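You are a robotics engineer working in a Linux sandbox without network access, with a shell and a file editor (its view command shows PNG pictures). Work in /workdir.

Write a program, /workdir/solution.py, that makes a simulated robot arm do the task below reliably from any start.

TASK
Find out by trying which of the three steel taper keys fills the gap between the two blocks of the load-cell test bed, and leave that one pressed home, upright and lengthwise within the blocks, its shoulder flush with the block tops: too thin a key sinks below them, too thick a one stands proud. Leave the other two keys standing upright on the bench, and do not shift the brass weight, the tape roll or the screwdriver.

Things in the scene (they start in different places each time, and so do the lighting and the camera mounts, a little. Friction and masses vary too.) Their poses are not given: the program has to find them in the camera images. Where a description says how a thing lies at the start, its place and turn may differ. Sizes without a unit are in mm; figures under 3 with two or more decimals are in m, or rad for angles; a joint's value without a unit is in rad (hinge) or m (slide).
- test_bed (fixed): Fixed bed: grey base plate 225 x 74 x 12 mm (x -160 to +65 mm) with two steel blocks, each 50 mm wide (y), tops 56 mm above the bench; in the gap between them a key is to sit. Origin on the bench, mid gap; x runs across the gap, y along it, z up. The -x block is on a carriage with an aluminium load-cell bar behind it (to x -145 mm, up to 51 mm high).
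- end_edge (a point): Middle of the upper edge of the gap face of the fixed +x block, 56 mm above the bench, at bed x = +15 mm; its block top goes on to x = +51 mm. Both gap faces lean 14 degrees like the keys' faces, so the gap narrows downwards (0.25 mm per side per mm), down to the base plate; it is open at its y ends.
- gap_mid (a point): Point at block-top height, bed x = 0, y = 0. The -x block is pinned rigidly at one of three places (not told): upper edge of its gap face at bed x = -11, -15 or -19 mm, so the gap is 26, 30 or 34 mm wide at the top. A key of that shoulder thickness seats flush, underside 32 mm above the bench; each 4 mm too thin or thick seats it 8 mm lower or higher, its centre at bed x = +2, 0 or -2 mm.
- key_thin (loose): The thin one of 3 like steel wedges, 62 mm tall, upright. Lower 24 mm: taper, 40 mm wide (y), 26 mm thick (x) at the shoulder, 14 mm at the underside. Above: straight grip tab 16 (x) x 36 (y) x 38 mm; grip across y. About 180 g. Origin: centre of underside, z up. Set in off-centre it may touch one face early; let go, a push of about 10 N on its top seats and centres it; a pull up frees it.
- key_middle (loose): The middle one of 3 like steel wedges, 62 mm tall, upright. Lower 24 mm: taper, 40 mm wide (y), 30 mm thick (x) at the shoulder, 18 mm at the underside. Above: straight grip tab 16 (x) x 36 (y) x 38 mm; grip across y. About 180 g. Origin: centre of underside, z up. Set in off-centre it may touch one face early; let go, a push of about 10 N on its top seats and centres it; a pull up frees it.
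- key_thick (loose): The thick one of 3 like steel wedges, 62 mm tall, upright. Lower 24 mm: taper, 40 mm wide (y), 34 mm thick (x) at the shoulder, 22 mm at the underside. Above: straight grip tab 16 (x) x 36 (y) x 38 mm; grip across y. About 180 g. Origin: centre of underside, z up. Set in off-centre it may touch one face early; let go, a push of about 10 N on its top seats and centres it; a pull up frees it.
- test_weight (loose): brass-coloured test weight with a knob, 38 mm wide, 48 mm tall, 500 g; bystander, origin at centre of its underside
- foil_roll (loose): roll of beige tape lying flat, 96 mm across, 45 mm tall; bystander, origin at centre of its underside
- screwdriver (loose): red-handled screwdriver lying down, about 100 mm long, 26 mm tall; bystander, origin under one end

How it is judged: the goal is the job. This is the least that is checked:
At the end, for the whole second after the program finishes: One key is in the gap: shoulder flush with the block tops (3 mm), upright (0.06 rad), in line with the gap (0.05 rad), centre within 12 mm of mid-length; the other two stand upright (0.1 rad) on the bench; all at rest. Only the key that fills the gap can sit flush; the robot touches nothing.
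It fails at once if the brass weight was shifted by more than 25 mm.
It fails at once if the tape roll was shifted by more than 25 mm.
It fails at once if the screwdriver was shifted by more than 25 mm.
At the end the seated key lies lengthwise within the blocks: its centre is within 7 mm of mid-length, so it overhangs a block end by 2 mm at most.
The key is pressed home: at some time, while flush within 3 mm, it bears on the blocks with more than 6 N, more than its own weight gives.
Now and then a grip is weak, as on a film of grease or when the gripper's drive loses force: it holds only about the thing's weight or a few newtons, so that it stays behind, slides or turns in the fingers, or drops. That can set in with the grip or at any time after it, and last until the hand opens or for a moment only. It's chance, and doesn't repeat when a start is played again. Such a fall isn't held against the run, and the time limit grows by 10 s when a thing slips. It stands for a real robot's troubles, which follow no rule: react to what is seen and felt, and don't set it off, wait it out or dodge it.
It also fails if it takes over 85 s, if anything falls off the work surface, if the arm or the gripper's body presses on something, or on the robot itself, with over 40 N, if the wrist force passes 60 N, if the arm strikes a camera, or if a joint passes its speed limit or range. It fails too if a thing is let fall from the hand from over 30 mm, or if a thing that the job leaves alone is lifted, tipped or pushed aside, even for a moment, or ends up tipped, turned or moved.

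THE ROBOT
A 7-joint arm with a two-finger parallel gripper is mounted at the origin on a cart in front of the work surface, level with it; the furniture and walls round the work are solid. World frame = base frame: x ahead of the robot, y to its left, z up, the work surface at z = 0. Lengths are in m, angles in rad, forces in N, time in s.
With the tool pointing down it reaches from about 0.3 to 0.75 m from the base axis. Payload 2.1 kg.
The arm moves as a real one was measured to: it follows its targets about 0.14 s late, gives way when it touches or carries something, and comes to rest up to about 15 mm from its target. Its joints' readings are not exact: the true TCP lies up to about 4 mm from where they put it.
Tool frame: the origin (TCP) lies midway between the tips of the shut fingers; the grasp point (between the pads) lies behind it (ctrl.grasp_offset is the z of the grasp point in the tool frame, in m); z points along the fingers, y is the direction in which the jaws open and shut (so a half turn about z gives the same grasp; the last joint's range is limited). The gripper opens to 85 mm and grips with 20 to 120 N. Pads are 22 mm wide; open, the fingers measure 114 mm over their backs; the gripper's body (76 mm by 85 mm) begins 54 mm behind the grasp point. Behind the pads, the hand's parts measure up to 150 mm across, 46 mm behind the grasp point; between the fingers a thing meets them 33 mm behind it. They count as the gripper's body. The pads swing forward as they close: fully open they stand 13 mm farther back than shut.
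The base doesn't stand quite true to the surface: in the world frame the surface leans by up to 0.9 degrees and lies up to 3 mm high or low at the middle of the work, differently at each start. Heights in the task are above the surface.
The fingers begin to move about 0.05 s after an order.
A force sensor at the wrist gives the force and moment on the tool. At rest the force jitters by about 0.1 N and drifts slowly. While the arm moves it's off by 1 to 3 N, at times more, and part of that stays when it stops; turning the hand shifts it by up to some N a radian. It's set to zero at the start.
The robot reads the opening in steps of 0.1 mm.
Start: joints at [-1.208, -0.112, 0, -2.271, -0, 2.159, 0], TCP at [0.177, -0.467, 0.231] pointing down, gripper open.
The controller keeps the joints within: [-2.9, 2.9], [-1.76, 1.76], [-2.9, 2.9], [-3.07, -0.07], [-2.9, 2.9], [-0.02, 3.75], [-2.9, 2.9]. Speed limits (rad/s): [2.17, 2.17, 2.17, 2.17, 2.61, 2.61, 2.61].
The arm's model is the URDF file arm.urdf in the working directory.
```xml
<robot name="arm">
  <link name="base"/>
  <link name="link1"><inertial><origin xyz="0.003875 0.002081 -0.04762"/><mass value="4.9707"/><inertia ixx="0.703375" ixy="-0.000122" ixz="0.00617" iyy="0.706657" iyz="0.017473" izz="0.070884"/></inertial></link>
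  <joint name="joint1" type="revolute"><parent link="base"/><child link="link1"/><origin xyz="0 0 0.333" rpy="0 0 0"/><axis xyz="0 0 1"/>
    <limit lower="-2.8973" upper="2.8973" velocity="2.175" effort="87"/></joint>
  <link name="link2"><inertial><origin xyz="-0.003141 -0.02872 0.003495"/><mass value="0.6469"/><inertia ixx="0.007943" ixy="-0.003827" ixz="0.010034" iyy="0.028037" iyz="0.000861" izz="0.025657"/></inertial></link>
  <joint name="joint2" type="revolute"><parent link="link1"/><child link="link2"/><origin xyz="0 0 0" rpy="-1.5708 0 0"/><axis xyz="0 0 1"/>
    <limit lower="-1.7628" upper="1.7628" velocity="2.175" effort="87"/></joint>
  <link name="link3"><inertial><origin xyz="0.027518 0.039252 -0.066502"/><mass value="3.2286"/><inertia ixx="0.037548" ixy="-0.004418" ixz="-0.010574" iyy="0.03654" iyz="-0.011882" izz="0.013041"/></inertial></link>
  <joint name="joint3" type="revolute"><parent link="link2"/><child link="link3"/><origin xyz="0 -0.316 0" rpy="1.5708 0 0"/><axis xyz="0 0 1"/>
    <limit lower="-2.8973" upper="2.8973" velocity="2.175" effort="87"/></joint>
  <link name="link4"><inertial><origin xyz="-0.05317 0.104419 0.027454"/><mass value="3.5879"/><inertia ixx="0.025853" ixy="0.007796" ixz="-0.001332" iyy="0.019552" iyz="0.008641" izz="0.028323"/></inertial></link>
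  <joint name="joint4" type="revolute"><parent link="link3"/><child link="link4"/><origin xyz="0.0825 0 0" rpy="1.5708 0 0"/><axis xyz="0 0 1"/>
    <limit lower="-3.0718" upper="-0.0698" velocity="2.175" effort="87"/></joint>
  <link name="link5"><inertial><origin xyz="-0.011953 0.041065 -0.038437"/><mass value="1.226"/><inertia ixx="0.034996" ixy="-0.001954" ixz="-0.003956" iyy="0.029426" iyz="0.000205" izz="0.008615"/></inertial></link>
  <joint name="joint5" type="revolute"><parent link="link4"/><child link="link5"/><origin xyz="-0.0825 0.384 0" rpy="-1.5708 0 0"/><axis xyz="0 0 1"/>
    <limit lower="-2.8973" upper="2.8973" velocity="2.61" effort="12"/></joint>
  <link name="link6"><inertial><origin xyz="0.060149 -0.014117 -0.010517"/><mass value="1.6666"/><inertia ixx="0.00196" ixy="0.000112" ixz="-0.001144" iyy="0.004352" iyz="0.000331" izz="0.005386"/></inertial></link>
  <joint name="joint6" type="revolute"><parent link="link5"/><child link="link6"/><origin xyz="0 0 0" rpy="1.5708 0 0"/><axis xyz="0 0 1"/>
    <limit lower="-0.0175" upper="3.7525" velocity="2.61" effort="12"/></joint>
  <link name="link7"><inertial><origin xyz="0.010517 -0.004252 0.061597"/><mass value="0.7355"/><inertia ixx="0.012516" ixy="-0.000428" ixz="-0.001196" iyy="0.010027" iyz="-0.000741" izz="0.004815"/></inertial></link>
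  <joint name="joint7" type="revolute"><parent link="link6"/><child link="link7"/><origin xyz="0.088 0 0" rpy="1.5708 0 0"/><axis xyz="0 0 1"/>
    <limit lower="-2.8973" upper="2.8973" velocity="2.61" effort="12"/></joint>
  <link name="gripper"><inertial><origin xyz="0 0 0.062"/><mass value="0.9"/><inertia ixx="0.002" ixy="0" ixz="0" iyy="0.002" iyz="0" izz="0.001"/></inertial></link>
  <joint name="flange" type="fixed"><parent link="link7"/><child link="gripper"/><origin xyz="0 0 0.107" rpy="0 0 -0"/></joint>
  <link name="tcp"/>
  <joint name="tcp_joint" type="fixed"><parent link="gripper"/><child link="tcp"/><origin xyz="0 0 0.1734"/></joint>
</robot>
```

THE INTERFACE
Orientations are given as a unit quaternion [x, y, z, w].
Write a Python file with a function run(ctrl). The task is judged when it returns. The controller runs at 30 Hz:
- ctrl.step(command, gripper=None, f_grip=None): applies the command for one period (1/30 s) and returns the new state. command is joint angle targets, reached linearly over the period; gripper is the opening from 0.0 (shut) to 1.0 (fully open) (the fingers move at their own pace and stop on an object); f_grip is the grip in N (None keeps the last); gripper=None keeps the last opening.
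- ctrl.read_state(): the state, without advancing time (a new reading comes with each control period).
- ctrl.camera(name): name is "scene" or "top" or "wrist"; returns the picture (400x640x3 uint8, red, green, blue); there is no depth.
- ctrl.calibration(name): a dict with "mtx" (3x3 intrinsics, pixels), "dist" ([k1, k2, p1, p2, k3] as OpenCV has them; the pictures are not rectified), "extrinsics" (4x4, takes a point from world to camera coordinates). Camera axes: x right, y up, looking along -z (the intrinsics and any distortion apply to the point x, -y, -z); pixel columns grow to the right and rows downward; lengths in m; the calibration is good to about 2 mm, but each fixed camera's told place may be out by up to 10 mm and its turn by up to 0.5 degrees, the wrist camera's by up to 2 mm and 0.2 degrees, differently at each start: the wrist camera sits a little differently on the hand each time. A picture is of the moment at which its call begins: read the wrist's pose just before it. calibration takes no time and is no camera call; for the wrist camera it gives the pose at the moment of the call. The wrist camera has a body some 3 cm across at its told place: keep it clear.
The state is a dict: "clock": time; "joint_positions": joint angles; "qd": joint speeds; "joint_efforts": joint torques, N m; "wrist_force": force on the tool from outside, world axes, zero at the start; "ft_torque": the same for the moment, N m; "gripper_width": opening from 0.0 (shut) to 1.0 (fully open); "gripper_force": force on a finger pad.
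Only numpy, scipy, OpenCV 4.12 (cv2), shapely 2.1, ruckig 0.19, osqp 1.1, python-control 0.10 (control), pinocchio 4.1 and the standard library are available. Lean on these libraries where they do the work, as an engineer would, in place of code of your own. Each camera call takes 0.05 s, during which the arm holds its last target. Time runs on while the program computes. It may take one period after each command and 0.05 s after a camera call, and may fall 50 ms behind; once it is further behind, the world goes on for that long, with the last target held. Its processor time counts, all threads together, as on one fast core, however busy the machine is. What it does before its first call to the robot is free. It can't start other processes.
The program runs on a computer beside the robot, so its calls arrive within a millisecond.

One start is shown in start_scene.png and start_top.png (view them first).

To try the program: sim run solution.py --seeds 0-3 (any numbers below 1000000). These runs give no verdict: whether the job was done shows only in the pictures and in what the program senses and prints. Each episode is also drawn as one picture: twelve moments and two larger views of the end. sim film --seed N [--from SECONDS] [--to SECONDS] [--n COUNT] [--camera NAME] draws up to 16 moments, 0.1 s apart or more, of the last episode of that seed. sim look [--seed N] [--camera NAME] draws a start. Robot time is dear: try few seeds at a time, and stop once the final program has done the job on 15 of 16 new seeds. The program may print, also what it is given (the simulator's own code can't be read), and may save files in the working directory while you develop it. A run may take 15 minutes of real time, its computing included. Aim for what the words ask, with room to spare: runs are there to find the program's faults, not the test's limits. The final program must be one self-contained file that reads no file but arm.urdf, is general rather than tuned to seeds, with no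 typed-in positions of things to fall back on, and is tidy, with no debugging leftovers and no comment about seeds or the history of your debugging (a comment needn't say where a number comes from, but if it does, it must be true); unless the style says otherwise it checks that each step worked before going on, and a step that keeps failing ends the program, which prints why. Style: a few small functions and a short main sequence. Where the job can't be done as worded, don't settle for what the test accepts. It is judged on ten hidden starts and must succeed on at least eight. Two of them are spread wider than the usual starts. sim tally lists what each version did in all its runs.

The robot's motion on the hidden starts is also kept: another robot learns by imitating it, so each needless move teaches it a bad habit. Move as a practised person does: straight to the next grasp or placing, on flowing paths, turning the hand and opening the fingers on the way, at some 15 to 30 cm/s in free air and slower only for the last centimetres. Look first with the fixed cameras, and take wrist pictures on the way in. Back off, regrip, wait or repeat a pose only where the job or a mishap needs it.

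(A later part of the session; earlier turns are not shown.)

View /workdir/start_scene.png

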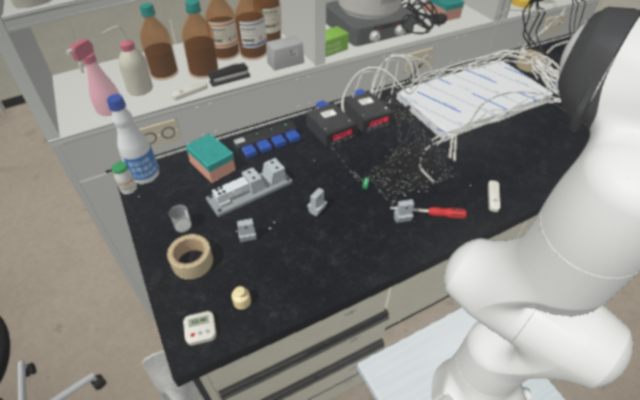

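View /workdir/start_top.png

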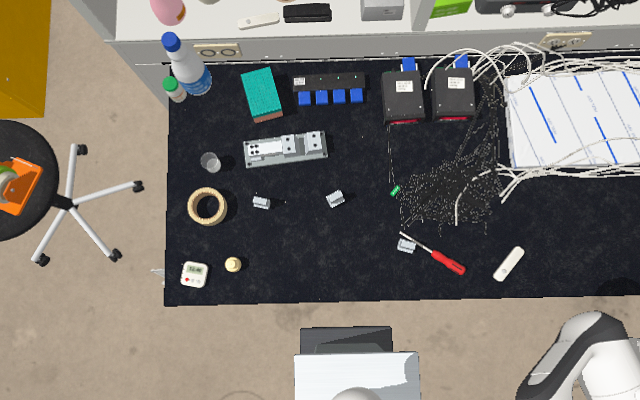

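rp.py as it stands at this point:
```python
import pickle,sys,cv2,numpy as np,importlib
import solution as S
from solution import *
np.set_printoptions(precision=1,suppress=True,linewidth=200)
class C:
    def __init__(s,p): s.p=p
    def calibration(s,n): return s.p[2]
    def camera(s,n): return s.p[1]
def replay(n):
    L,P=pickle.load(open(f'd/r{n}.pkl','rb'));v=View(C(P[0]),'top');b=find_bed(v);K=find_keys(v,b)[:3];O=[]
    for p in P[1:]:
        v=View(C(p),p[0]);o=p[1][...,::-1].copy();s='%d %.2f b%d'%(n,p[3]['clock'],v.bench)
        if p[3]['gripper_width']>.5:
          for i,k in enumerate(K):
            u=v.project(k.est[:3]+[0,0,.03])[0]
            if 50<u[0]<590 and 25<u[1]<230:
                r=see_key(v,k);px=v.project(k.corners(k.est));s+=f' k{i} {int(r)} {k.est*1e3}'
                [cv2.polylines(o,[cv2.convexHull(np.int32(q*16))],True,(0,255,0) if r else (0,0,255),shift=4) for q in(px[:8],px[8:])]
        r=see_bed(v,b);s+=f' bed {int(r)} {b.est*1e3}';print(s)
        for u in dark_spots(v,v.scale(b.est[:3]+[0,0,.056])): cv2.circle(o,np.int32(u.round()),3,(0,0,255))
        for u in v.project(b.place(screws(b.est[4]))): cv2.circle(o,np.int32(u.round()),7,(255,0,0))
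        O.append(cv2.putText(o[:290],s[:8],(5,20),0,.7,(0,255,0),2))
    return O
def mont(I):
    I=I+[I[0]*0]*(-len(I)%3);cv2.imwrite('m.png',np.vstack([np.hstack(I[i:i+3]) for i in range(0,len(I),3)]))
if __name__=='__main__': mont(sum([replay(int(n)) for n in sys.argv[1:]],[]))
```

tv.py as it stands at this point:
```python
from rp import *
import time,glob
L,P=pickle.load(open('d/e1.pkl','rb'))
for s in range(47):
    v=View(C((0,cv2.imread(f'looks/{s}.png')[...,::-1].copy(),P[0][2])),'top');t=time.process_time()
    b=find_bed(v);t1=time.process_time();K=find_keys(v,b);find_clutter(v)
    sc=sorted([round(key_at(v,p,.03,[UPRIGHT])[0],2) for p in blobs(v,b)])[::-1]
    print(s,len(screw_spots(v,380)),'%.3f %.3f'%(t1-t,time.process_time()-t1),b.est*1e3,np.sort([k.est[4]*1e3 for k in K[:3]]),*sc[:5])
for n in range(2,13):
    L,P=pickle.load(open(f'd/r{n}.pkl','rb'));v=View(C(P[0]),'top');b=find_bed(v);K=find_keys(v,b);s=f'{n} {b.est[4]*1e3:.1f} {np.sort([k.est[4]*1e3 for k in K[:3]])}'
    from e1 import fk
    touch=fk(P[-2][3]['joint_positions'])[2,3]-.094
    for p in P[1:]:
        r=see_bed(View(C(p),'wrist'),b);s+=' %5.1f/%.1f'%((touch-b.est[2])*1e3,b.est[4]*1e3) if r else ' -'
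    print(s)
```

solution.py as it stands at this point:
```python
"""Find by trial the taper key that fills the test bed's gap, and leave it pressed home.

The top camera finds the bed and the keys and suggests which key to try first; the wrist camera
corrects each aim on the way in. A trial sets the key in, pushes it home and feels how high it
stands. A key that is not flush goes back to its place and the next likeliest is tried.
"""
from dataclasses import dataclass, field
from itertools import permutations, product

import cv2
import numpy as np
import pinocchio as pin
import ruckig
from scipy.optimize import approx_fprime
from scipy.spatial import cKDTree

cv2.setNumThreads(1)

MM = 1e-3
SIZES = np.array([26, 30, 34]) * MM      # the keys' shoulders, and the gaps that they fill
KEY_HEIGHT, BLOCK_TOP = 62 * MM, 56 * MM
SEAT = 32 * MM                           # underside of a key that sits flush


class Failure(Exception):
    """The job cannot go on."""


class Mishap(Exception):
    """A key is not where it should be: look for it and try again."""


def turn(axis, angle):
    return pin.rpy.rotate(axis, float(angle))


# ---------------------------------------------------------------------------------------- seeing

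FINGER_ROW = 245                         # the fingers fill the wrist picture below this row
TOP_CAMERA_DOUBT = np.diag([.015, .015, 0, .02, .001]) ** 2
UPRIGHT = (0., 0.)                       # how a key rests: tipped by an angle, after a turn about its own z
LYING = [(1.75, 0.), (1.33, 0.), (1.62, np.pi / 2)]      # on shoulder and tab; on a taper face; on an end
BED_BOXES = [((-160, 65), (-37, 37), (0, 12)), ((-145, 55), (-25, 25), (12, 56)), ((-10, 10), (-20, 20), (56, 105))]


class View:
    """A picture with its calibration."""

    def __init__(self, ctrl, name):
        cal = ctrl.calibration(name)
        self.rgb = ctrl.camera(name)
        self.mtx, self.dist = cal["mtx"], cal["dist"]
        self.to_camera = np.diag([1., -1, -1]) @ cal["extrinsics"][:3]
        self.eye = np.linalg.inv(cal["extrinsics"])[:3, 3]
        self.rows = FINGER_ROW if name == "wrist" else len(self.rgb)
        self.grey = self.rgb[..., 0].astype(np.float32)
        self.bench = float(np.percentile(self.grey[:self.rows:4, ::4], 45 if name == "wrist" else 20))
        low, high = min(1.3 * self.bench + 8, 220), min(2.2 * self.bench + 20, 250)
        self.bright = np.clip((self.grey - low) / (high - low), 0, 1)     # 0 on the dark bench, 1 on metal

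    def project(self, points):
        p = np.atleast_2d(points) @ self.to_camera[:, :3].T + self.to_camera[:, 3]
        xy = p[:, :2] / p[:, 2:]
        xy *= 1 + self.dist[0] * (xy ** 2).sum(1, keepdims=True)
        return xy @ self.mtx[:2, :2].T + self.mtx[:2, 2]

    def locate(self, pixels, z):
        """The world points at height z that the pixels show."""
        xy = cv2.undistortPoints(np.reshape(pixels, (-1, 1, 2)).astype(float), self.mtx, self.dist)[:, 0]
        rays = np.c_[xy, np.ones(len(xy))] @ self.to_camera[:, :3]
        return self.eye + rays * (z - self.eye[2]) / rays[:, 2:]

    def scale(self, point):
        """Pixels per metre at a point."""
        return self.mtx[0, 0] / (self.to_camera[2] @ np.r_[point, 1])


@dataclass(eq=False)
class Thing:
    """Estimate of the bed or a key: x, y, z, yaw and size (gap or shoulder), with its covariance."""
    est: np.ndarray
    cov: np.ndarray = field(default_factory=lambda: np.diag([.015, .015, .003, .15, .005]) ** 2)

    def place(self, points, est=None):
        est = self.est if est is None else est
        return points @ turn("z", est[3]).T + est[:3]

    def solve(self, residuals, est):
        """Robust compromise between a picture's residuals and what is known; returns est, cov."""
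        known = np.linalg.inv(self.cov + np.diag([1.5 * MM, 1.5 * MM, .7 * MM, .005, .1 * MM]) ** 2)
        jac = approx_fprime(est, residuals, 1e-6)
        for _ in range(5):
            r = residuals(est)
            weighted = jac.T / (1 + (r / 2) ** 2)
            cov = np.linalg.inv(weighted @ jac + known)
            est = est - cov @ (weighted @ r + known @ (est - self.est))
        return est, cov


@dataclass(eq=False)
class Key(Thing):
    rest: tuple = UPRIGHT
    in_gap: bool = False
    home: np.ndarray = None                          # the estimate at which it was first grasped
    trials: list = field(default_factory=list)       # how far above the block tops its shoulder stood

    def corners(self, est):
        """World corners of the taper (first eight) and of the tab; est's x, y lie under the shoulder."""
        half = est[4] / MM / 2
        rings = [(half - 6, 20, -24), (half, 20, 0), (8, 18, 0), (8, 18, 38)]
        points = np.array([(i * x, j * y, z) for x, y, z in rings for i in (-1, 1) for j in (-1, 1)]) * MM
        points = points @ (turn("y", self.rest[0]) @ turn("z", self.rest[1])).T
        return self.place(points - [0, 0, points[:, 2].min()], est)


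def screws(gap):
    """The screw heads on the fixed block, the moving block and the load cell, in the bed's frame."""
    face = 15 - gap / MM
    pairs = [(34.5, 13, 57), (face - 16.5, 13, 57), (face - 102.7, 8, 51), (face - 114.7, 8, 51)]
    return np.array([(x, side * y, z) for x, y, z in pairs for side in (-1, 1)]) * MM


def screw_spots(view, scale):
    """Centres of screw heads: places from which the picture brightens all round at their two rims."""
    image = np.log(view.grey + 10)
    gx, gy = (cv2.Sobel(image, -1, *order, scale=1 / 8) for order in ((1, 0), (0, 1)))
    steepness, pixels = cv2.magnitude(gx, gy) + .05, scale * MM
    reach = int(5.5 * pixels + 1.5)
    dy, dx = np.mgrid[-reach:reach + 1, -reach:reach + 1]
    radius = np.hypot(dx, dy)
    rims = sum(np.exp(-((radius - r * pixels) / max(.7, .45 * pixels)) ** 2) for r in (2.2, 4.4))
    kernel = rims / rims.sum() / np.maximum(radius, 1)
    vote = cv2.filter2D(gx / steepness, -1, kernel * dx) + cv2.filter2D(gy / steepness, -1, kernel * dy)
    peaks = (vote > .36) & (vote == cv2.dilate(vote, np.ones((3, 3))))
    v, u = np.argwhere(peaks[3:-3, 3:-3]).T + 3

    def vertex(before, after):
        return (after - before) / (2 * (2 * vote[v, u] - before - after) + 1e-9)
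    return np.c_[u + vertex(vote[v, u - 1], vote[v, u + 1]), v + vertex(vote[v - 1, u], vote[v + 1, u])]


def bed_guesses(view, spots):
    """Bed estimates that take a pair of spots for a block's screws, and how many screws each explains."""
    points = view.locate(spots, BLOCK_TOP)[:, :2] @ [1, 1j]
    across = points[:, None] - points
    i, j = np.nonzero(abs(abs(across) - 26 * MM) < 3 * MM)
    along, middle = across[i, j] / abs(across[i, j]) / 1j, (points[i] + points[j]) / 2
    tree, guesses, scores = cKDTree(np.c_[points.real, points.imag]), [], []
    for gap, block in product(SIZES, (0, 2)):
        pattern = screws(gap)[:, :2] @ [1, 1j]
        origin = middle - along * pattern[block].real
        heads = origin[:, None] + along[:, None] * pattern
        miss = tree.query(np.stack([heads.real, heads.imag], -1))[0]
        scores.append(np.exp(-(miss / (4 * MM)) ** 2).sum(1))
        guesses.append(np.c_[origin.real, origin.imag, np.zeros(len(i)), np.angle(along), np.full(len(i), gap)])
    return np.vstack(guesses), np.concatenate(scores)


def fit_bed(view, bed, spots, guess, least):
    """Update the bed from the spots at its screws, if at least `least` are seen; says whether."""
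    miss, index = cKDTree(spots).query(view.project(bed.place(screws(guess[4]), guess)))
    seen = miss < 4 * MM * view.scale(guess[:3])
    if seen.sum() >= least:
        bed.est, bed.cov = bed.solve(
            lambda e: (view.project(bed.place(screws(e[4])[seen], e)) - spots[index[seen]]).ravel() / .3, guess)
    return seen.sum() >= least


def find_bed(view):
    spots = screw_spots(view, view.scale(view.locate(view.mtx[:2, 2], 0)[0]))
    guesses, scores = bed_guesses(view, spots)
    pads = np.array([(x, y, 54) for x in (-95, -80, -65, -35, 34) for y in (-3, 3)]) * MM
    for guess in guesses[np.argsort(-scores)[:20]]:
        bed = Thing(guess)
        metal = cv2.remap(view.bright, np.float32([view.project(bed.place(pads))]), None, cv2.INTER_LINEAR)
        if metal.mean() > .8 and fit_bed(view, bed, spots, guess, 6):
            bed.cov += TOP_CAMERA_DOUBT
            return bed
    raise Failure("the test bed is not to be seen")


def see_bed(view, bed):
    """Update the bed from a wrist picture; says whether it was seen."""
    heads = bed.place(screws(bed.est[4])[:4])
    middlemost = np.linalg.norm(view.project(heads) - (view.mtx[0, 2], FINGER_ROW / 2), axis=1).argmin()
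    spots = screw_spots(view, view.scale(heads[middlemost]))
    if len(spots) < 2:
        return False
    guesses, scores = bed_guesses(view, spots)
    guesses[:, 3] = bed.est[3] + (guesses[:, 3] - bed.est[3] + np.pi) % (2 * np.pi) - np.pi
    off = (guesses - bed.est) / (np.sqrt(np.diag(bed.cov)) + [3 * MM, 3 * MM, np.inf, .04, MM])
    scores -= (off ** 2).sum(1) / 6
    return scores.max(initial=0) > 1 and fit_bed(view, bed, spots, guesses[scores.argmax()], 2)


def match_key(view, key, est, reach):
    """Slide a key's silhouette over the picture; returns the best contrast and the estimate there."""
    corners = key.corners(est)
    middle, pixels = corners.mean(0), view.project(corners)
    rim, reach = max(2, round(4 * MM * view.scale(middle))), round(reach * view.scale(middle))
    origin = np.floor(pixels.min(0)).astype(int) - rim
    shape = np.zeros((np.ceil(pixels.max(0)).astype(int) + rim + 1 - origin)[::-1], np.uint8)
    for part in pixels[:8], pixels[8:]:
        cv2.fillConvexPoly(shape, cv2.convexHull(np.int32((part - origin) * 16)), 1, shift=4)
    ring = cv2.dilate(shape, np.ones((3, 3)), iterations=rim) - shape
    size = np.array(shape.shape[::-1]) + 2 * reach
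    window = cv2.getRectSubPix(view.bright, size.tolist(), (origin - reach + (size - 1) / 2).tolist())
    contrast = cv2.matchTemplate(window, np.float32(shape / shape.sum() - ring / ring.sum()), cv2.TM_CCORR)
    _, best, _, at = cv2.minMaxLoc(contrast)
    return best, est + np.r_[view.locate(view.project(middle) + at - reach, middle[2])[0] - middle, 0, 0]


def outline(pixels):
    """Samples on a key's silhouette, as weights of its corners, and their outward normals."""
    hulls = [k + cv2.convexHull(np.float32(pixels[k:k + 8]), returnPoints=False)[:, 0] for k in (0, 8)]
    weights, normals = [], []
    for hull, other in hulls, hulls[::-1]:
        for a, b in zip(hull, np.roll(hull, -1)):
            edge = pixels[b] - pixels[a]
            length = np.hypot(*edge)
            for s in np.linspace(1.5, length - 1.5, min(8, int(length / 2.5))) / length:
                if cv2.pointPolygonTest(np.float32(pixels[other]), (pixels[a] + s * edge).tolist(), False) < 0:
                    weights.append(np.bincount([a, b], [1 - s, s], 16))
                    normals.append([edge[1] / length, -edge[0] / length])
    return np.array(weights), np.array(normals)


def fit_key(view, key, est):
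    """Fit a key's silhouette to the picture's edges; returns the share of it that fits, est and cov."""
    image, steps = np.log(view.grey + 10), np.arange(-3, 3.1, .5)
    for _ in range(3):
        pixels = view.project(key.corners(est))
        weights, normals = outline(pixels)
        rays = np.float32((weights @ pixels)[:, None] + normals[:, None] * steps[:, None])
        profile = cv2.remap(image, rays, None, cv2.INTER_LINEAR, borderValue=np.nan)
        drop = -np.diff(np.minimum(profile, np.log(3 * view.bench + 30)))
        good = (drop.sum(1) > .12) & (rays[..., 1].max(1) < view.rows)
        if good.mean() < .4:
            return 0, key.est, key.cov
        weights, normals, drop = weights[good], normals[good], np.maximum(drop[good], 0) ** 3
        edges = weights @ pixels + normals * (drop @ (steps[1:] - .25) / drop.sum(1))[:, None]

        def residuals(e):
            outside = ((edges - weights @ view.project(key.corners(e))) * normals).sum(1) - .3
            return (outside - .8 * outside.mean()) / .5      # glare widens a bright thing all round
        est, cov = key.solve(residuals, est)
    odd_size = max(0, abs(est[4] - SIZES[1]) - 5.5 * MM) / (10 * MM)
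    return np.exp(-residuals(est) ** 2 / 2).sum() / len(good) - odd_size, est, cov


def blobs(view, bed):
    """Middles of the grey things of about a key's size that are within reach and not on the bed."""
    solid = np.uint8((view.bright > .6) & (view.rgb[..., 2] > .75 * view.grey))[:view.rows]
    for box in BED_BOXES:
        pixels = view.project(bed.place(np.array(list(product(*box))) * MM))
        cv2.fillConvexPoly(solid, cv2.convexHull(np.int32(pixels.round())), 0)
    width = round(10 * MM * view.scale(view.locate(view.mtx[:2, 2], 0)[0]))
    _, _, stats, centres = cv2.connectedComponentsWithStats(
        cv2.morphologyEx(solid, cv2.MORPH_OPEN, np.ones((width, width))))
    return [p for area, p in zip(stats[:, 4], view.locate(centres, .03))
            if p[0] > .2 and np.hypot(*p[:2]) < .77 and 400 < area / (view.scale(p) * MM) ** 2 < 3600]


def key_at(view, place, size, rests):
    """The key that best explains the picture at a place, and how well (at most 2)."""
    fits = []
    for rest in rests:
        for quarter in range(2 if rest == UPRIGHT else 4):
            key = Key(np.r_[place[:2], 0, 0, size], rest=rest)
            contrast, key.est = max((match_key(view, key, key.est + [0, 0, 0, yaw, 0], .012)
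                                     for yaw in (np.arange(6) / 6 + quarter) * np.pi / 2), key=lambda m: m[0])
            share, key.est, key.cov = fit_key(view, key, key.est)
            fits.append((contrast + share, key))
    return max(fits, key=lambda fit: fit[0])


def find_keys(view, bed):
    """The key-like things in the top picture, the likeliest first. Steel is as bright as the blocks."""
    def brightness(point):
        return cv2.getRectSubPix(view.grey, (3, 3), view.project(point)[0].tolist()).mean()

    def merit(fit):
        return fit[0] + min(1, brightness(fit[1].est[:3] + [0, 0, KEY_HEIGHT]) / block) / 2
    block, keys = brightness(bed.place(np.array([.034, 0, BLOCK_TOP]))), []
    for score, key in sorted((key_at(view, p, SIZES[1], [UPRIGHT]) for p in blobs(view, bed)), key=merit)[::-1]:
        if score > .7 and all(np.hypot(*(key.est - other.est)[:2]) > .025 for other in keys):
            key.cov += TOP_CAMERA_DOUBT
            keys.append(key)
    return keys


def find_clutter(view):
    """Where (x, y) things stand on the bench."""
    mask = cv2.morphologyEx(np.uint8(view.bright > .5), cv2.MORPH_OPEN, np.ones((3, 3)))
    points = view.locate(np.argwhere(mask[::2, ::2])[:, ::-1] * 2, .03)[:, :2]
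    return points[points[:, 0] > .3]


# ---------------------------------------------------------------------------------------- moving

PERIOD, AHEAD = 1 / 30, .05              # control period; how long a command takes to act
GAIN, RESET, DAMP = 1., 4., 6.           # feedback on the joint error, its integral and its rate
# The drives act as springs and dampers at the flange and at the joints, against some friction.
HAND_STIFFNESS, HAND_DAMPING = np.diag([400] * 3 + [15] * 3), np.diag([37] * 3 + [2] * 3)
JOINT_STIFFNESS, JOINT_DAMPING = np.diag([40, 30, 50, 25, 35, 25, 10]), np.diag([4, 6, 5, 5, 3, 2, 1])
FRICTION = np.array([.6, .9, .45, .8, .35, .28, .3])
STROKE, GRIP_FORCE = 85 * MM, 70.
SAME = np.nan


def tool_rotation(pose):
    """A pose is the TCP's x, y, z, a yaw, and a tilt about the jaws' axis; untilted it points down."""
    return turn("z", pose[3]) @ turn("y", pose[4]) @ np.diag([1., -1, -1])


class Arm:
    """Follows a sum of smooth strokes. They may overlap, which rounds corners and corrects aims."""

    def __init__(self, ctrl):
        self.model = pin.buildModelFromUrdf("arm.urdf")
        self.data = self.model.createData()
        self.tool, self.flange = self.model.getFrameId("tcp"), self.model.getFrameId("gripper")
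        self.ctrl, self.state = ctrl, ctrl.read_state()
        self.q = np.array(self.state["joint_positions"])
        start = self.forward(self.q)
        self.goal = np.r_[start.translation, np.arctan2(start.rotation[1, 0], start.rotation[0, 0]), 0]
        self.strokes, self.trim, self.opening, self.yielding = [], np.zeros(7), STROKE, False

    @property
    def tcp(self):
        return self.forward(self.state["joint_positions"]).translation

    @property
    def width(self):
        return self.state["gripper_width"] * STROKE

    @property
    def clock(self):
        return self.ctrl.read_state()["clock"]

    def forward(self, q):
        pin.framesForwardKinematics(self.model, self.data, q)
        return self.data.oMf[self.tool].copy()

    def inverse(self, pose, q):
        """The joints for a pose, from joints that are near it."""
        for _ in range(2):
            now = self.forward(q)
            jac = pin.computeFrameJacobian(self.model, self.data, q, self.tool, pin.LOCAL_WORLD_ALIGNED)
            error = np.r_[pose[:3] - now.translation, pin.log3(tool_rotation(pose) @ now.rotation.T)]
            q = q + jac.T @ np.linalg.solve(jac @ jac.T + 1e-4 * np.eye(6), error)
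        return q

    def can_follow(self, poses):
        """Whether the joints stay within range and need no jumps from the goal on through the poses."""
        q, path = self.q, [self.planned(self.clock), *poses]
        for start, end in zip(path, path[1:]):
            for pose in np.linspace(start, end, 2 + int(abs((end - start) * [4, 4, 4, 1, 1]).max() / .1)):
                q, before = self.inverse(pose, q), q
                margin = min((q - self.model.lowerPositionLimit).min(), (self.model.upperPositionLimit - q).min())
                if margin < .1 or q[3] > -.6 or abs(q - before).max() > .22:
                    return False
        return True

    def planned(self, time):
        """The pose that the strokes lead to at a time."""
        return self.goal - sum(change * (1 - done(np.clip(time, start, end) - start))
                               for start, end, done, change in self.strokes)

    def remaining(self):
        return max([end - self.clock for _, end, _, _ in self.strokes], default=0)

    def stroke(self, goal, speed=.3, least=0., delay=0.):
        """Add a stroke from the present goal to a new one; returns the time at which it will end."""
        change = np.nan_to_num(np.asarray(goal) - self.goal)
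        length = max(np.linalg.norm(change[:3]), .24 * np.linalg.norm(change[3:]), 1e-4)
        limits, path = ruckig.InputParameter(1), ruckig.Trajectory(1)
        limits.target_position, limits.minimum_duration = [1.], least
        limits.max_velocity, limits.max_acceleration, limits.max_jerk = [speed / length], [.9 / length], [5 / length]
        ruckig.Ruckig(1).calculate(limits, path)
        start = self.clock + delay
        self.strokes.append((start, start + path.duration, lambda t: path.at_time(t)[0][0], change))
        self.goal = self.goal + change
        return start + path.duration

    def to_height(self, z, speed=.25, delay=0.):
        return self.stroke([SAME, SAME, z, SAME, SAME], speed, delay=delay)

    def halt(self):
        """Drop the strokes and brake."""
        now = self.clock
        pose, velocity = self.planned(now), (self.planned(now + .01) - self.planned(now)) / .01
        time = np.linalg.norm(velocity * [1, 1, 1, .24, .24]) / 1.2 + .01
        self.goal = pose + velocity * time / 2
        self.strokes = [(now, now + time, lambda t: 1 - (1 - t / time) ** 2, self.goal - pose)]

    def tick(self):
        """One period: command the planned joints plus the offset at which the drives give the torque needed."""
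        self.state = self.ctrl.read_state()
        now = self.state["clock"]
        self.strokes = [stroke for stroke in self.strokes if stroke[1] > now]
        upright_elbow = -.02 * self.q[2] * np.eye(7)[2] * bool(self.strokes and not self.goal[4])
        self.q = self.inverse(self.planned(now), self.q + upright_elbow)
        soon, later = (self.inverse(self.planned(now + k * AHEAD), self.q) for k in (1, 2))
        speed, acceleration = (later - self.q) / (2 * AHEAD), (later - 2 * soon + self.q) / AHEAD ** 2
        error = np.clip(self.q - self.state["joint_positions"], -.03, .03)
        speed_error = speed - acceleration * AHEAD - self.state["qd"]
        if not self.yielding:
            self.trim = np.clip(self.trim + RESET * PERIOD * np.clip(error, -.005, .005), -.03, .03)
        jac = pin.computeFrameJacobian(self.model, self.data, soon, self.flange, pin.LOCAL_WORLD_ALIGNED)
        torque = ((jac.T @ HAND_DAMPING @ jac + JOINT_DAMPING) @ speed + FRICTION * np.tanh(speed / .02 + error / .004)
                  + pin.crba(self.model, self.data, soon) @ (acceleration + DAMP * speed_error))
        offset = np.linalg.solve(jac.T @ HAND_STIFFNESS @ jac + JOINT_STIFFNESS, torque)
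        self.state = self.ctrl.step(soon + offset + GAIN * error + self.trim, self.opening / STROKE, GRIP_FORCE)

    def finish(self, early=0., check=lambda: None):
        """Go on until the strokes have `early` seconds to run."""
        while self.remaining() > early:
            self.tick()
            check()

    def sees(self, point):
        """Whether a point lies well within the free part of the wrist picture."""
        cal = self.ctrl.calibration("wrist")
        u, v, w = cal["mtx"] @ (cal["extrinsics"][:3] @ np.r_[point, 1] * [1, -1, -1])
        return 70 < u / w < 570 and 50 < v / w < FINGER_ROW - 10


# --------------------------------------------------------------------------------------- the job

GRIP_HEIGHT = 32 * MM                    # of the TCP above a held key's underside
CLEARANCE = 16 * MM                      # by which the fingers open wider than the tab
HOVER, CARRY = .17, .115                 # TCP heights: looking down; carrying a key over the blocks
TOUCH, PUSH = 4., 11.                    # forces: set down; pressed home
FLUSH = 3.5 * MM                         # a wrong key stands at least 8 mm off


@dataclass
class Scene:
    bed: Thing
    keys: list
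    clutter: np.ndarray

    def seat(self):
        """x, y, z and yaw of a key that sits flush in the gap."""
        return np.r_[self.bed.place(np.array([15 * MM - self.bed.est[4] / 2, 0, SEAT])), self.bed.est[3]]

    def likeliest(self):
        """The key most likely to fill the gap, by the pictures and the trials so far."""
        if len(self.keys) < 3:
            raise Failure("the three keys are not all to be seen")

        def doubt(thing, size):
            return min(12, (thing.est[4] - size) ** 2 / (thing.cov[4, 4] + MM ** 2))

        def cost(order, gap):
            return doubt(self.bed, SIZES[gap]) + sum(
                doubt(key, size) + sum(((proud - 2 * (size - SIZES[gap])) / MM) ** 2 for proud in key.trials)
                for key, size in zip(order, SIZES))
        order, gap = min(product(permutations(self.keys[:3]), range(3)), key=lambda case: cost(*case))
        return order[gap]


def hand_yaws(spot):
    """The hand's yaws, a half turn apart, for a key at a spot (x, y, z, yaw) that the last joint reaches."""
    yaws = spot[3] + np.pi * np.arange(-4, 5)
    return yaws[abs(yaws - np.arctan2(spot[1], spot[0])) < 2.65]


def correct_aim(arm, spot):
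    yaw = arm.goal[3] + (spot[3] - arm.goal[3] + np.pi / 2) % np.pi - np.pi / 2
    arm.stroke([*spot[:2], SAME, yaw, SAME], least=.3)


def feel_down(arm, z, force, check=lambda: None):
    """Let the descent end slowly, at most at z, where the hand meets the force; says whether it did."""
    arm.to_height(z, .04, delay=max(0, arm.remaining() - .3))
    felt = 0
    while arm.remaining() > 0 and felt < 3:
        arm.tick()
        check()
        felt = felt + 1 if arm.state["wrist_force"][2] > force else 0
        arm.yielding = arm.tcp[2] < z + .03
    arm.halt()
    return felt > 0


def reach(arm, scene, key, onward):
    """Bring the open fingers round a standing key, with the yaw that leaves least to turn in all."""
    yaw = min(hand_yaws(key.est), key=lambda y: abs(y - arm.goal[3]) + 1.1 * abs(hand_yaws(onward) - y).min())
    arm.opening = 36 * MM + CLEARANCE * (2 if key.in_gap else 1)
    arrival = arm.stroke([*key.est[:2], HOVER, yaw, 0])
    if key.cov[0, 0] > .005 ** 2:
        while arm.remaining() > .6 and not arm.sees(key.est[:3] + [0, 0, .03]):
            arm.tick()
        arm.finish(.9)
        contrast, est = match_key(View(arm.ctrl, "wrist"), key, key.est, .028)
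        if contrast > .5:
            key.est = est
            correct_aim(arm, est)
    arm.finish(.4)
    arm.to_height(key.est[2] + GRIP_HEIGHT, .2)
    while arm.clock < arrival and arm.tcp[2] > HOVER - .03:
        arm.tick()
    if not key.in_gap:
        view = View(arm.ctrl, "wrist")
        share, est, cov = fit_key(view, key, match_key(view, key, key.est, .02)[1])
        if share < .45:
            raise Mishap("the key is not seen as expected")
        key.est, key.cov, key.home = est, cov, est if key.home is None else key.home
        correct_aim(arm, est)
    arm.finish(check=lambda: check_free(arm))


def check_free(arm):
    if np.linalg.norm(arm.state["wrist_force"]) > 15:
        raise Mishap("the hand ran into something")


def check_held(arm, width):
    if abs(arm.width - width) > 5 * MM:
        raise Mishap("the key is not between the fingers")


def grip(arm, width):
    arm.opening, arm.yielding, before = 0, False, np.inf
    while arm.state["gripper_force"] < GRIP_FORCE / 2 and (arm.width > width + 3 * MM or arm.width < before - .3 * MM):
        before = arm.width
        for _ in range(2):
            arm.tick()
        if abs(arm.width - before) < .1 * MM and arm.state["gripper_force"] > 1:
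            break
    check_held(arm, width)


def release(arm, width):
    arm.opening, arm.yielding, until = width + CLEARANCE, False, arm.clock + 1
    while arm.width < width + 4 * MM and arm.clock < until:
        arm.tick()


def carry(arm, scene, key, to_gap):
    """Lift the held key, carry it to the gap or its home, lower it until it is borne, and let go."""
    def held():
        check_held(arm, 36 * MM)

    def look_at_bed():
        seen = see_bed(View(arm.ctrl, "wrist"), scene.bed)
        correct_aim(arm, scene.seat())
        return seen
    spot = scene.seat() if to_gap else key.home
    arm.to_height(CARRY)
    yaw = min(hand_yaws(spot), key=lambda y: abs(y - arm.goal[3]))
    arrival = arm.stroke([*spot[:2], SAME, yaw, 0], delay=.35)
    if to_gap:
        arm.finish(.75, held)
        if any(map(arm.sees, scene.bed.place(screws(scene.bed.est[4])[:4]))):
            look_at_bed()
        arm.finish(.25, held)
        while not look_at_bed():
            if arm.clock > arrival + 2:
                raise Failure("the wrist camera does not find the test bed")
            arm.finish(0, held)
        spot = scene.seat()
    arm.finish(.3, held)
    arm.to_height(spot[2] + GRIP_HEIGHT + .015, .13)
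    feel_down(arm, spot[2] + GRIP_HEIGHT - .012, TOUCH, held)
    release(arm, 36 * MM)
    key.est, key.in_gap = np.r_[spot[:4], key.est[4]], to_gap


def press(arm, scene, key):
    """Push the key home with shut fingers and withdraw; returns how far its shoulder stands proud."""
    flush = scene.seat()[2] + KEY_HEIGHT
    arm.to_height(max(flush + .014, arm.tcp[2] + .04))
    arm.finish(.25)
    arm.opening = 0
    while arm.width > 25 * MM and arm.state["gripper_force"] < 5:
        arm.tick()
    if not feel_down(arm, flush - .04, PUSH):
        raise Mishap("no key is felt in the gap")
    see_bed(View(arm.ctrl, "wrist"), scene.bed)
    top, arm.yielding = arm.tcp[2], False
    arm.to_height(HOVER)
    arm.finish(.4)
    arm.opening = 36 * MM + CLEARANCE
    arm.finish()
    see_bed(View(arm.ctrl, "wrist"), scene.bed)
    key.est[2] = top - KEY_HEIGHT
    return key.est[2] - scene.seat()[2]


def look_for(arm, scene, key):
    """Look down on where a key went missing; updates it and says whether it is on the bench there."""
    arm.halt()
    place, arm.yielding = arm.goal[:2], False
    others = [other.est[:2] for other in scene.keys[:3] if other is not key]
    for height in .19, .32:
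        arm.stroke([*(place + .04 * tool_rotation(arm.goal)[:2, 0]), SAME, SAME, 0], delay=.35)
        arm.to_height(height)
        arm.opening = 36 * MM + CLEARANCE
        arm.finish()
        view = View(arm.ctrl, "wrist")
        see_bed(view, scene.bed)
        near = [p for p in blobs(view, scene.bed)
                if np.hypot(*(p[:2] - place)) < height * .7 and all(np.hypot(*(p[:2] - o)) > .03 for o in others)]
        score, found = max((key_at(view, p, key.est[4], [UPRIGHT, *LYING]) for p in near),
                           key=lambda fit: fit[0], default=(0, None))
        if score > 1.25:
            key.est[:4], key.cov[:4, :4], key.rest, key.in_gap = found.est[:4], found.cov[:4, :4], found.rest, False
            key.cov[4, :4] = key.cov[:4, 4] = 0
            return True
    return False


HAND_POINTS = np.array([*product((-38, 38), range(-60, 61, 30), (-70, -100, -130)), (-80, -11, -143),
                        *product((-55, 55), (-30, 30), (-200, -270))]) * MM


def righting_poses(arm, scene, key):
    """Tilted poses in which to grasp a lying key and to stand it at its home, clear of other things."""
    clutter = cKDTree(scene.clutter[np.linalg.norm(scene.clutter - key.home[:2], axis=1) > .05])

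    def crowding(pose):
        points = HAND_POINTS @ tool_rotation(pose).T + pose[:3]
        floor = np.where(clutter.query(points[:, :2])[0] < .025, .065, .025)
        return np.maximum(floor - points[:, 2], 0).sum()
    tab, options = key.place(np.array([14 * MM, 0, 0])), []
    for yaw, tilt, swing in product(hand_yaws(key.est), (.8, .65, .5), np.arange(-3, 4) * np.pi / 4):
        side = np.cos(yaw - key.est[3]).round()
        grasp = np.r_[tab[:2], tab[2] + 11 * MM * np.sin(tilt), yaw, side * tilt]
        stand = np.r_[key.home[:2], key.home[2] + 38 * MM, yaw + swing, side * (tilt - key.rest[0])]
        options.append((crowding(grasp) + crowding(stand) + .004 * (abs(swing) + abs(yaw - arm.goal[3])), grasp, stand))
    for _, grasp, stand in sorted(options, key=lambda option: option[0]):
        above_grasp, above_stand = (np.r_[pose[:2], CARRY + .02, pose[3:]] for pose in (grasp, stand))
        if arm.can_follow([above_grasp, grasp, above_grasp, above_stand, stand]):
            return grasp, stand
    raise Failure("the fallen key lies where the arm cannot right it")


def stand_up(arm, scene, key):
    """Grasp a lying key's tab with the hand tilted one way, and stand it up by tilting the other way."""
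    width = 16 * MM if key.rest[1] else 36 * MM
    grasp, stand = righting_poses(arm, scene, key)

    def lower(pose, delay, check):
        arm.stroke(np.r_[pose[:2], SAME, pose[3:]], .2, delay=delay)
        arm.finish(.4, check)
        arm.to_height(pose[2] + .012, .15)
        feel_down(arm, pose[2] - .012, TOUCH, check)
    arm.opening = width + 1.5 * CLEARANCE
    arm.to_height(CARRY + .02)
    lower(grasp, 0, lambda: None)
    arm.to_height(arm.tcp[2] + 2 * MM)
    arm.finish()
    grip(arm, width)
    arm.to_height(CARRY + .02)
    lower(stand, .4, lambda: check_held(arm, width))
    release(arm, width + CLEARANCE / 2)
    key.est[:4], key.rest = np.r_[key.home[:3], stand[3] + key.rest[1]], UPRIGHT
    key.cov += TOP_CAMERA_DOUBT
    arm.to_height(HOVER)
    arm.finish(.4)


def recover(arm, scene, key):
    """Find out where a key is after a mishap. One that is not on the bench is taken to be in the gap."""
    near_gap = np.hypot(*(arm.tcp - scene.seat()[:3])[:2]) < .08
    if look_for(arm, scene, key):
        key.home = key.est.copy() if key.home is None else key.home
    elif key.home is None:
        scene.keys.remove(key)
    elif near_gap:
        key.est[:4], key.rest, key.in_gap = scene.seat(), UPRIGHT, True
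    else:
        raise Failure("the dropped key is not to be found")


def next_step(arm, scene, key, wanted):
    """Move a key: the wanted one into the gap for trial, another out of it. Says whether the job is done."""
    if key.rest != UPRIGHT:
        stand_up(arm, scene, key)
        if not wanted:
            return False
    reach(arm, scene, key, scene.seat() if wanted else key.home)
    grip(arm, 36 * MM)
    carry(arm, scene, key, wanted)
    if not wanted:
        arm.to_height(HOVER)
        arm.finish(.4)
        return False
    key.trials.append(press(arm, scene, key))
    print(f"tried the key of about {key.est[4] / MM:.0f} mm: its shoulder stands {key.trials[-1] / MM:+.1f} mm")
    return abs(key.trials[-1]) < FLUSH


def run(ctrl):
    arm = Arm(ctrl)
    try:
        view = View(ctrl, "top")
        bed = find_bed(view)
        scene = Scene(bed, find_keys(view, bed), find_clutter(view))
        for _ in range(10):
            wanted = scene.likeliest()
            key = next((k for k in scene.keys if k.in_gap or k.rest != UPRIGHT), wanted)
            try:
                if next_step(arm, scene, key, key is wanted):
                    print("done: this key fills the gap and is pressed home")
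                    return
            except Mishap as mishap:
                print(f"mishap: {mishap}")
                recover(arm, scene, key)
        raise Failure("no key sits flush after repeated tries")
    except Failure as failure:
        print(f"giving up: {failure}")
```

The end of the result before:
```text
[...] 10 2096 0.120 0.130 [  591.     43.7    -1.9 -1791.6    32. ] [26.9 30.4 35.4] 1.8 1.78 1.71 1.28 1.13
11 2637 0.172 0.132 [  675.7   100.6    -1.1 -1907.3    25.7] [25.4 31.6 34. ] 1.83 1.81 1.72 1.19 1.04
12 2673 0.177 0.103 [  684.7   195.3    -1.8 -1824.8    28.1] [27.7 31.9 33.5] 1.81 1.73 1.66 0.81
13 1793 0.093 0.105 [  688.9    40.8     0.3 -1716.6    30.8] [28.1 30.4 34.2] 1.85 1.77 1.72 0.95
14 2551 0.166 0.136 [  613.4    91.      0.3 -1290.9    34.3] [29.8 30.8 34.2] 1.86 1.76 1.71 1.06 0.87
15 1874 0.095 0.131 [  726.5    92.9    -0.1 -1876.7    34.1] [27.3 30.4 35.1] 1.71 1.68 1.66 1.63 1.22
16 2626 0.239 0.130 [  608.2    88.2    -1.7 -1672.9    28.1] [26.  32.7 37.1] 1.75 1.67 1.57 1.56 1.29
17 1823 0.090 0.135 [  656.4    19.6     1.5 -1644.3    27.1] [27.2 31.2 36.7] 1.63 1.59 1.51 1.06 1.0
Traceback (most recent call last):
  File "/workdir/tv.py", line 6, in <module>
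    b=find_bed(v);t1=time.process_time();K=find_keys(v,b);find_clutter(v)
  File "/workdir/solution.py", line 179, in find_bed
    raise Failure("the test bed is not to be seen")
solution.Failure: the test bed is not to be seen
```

```bash
cd /workdir; python - <<'E'
s=open('solution.py').read()
s=s.replace("    peaks = (vote > .36) & (vote == cv2.dilate(vote, np.ones((3, 3))))","    on_metal = cv2.blur(view.bright, (2 * reach + 3,) * 2) > .4\n    peaks = (vote > .36) & (vote == cv2.dilate(vote, np.ones((3, 3)))) & on_metal")
s=s.replace("cv2.magnitude(gx, gy) + .05, scale * MM","cv2.magnitude(gx, gy) + .02 / scale / MM + .02, scale * MM")
s=s.replace("sum(1) - .3\n","sum(1) - GL[0]\n").replace("- .8 * outside","- GL[1] * outside").replace("FINGER_ROW = ","GL=[.3,.8]\nFINGER_ROW = ")
open('solution.py','w').write(s)
E
OMP_NUM_THREADS=1 python tv.py
cat > x2.py <<'E'
from rp import *
L,P=pickle.load(open('d/e1.pkl','rb'))
V=[View(C((0,cv2.imread(f'looks/{s}.png')[...,::-1].copy(),P[0][2])),'top') for s in range(47)];B=[find_bed(v) for v in V]
for g in([.3,0],[.4,0],[.3,.4],[.4,.4],[.4,.6],[.5,.8]):
    S.GL[:]=g;X=np.array([np.sort([k.est[4]*1e3 for k in find_keys(v,b)[:3]]) for v,b in zip(V,B)]);print(g,X.mean(0),X.std(0),np.sort(np.diff(X).ravel())[:6])
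E
OMP_NUM_THREADS=1 python x2.py
```

```text
0 780 0.038 0.109 [  614.3    69.7    -0.1 -1916.9    34.1] [28.2 28.7 34.1] 1.84 1.73 1.71 1.09
1 784 0.035 0.118 [  693.2    40.6     1.4 -1239.2    31.2] [27.2 29.7 35.5] 1.77 1.73 1.72 1.12 0.29
2 822 0.033 0.163 [  700.8   -80.1    -1.9 -1828.6    32.2] [29.3 31.2 35.1] 1.81 1.75 1.74 1.65 1.18
3 767 0.030 0.142 [  511.1   -11.7    -1.1 -1502.     24.8] [26.9 31.5 34.8] 1.77 1.73 1.7 1.12 0.88
4 811 0.033 0.134 [  645.7   111.1    -0.1 -1836.3    30.3] [25.9 32.7 33.7] 1.76 1.73 1.62 1.09 0.49
5 794 0.032 0.136 [  640.8   188.1    -2.1 -1706.1    31.5] [26.2 31.4 35.9] 1.74 1.7 1.69 1.23 1.13
6 751 0.031 0.159 [  703.8   113.5    -1.8 -1679.1    32.5] [28.  31.3 34.8] 1.76 1.75 1.71 1.27 1.1
7 802 0.033 0.109 [  667.9    65.      1.4 -1750.5    27.5] [29.4 33.3 35. ] 1.78 1.72 1.7 1.16
8 794 0.033 0.110 [  711.2    33.8    -1.4 -1344.4    32.4] [26.  29.3 33.2] 1.77 1.77 1.64 1.08
9 860 0.034 0.134 [  682.2    31.     -1.8 -1384.4    28.2] [28.7 29.9 33.9] 1.76 1.76 1.65 1.1 0.81
10 719 0.029 0.129 [  591.     43.7    -1.9 -1791.6    32. ] [26.9 30.4 35.4] 1.8 1.78 1.71 1.28 1.13
11 825 0.032 0.131 [  675.7   100.7    -1.1 -1907.2    25.7] [25.4 31.6 34. ] 1.83 1.81 1.72 1.19 1.04
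12 861 0.036 0.104 [  684.7   195.3    -1.8 -1824.8    28.1] [27.7 31.9 33.5] 1.81 1.73 1.66 0.81
13 637 0.026 0.109 [  688.9    40.8     0.3 -1716.7    30.8] [28.1 30.4 34.2] 1.85 1.77 1.72 0.95
14 780 0.029 0.129 [  613.4    91.      0.3 -1290.9    34.3] [29.8 30.8 34.2] 1.86 1.76 1.71 1.06 0.87
15 672 0.028 0.129 [  726.5    93.     -0.1 -1876.7    34. ] [27.3 30.4 35.1] 1.71 1.68 1.66 1.63 1.22
16 825 0.033 0.130 [  608.2    88.1    -1.7 -1672.9    28.1] [26.  32.7 37.1] 1.75 1.67 1.57 1.56 1.29
17 677 0.027 0.134 [  656.4    19.6     1.5 -1644.3    27.1] [27.2 31.2 36.7] 1.63 1.59 1.51 1.06 1.0
18 811 0.032 0.135 [  684.3   -56.3    -2.3 -1847.9    23.8] [27.5 30.9 35.1] 1.83 1.77 1.74 1.23 1.12
19 787 0.031 0.158 [  680.6   112.     -2.1 -1857.7    27.4] [26.  30.1 32.6] 1.82 1.63 1.11 0.83 0.75
20 658 0.028 0.158 [  695.4     7.9    -0.8 -1537.6    33.3] [27.5 30.4 31.9] 1.85 1.81 1.76 1.17 1.03
21 767 0.030 0.134 [  659.3   166.5    -2.  -1882.5    24.2] [25.  32.3 37.3] 1.68 1.55 1.5 1.11 0.79
22 787 0.031 0.133 [  637.2     9.8    -2.  -1476.2    31.6] [28.1 30.2 35.6] 1.74 1.71 1.57 0.8 0.62
23 872 0.035 0.157 [  603.     63.4    -1.5 -1871.9    24.7] [24.8 29.4 32. ] 1.81 1.75 1.56 1.18 0.79
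24 741 0.031 0.181 [  731.6    57.9     0.1 -1566.7    30.2] [28.2 30.2 33.6] 1.79 1.73 1.73 1.14 0.96
25 690 0.028 0.109 [  712.2    55.9    -1.4 -1685.5    32.4] [26.5 32.6 34.8] 1.68 1.67 1.66 1.04
26 771 0.031 0.154 [  707.7   145.     -1.9 -1416.     24.5] [26.5 32.  34.2] 1.79 1.74 1.69 1.64 1.13
27 833 0.033 0.134 [  707.8   -18.2    -1.9 -1718.6    27.6] [26.7 28.9 34.7] 1.82 1.81 1.7 1.29 0.83
28 852 0.036 0.134 [  629.9   184.1     0.2 -1872.5    26.4] [27.4 31.7 33.1] 1.72 1.71 1.71 1.07 1.03
29 811 0.032 0.424 [  607.8   102.7    -1.4 -1732.4    24.7] [26.3 31.1 35.2] 1.81 1.81 1.77 0.95 0.3
30 777 0.031 0.107 [  615.    141.     -1.8 -1523.     28.2] [27.2 29.4 35.5] 1.74 1.72 1.65 1.34
31 850 0.034 0.129 [  691.9   124.5    -1.4 -1594.2    24.4] [30.2 31.4 35.3] 1.75 1.71 1.66 1.14 1.09
32 802 0.033 0.206 [  500.2   -20.5    -1.4 -1692.6    33. ] [31.4 32.5 35.6] 1.78 1.52 1.39 0.81 0.71
33 802 0.031 0.149 [  605.    118.4    -2.1 -1730.     24.2] [26.2 32.2 34.9] 1.75 1.71 1.42 1.15 0.97
34 610 0.025 0.133 [  655.3     3.5     0.  -1437.5    34.3] [28.4 30.4 34.1] 1.79 1.74 1.52 1.17 1.1
35 667 0.028 0.108 [  622.4    95.9    -1.1 -1263.2    29.6] [25.5 30.4 32.8] 1.75 1.7 1.42 1.08
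36 718 0.027 0.127 [  706.     47.5    -1.8 -1628.2    24.5] [26.6 29.2 34.1] 1.77 1.76 1.69 1.13 0.79
37 809 0.030 0.101 [  668.2   153.     -1.  -1447.8    32.8] [26.6 29.7 33.6] 1.85 1.8 1.68 0.92
38 728 0.028 0.145 [  648.9    75.     -0.7 -1474.1    29.9] [26.6 31.2 35.3] 1.74 1.63 1.51 1.17 0.8
39 765 0.028 0.152 [  619.1   159.6    -1.8 -1689.1    32.4] [27.  30.4 35.2] 1.83 1.76 1.76 1.15 0.76
40 769 0.030 0.151 [  703.4   -45.4    -1.  -1893.8    33.7] [25.6 29.5 35.5] 1.72 1.57 1.54 1.47 1.22
41 695 0.028 0.127 [  686.    111.9    -1.6 -1345.6    25.1] [30.5 32.3 36.1] 1.68 1.66 1.56 1.08 0.75
42 700 0.028 0.130 [  647.8   114.9    -1.4 -1461.4    28.8] [26.3 28.5 35. ] 1.72 1.68 1.68 1.1 0.84
43 746 0.029 0.104 [  709.    100.6    -0.7 -1311.4    29.4] [27.  31.3 34.5] 1.78 1.7 1.67 0.92
44 772 0.030 0.105 [  676.4    62.8    -1.1 -1227.3    25.4] [26.6 29.5 31.7] 1.78 1.74 1.62 0.78
45 844 0.035 0.110 [  590.6    85.1    -1.3 -1338.4    29.1] [29.4 31.3 32.4] 1.84 1.77 1.64 0.97
46 755 0.028 0.138 [  691.5   127.1    -2.2 -1432.6    30.8] [28.3 35.  35.2] 1.79 1.73 1.38 1.24 1.13
2 29.4 [26.7 29.5 34.2] - -  -5.2/29.0  -1.9/29.4  -1.3/29.5  -1.6/29.5
3 33.6 [26.3215 31.1873 36.1035] - -   2.6/33.7   2.2/34.1   1.5/34.2   1.2/34.2   2.5/34.4
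4 28.9 [25.7671 32.3537 33.38  ] - - -   2.6/28.8   2.0/28.7   1.9/29.4
5 34.1 [28.8721 30.781  35.0887] - - -   1.2/34.3   2.1/34.2   1.7/34.1   1.0/34.3
6 25.6 [26.9175 31.3384 34.5538]  -3.3/25.7  -1.3/25.9  -0.5/26.0  -1.9/25.9  -1.4/25.9  -1.8/25.7
7 34.0 [27.4418 31.2004 34.3915] - -   3.2/34.2   1.5/34.8   0.6/34.6   1.7/34.5
8 26.2 [28.3878 32.8997 35.0255] -   1.3/25.9   2.0/26.0   1.0/26.0   0.6/26.0   1.0/26.0
9 34.0 [26.082  29.4551 33.4784] - -  -0.6/33.7   1.5/34.0   1.0/34.0  -1.3/33.8
10 29.8 [28.6423 29.9889 33.8613] -   0.5/30.0 - -   2.9/30.1 -   2.0/30.1   0.6/30.0  -0.1/30.2
11 25.0 [25.7095 30.7744 34.4051] - -  67.4/25.3  70.1/26.0
12 33.7 [26.7859 29.8788 34.9196] -   3.5/33.9 -   1.1/33.7   1.0/33.7   1.1/33.8
[0.3, 0] [25.9 29.8 33.8] [1.1 1.  1. ] [1.4 1.4 1.5 1.9 2.1 2.2]
[0.4, 0] [25.2 29.1 33.2] [1.1 1.1 1.1] [1.3 1.3 1.5 1.7 1.9 2.3]
[0.3, 0.4] [26.5 30.2 34.1] [1.1 1.2 1.1] [0.3 0.6 1.  1.1 1.3 1.7]
[0.4, 0.4] [26.1 29.8 33.7] [1.1 1.3 1.1] [0.1 0.3 1.1 1.2 1.4 1.7]
[0.4, 0.6] [26.7 30.2 34.1] [1.4 1.3 1.3] [0.6 0.6 0.8 1.2 1.3 1.5]
[0.5, 0.8] [27.2 30.7 34.4] [1.4 1.4 1.4] [0.1 0.5 0.8 0.9 0.9 1. ]
```

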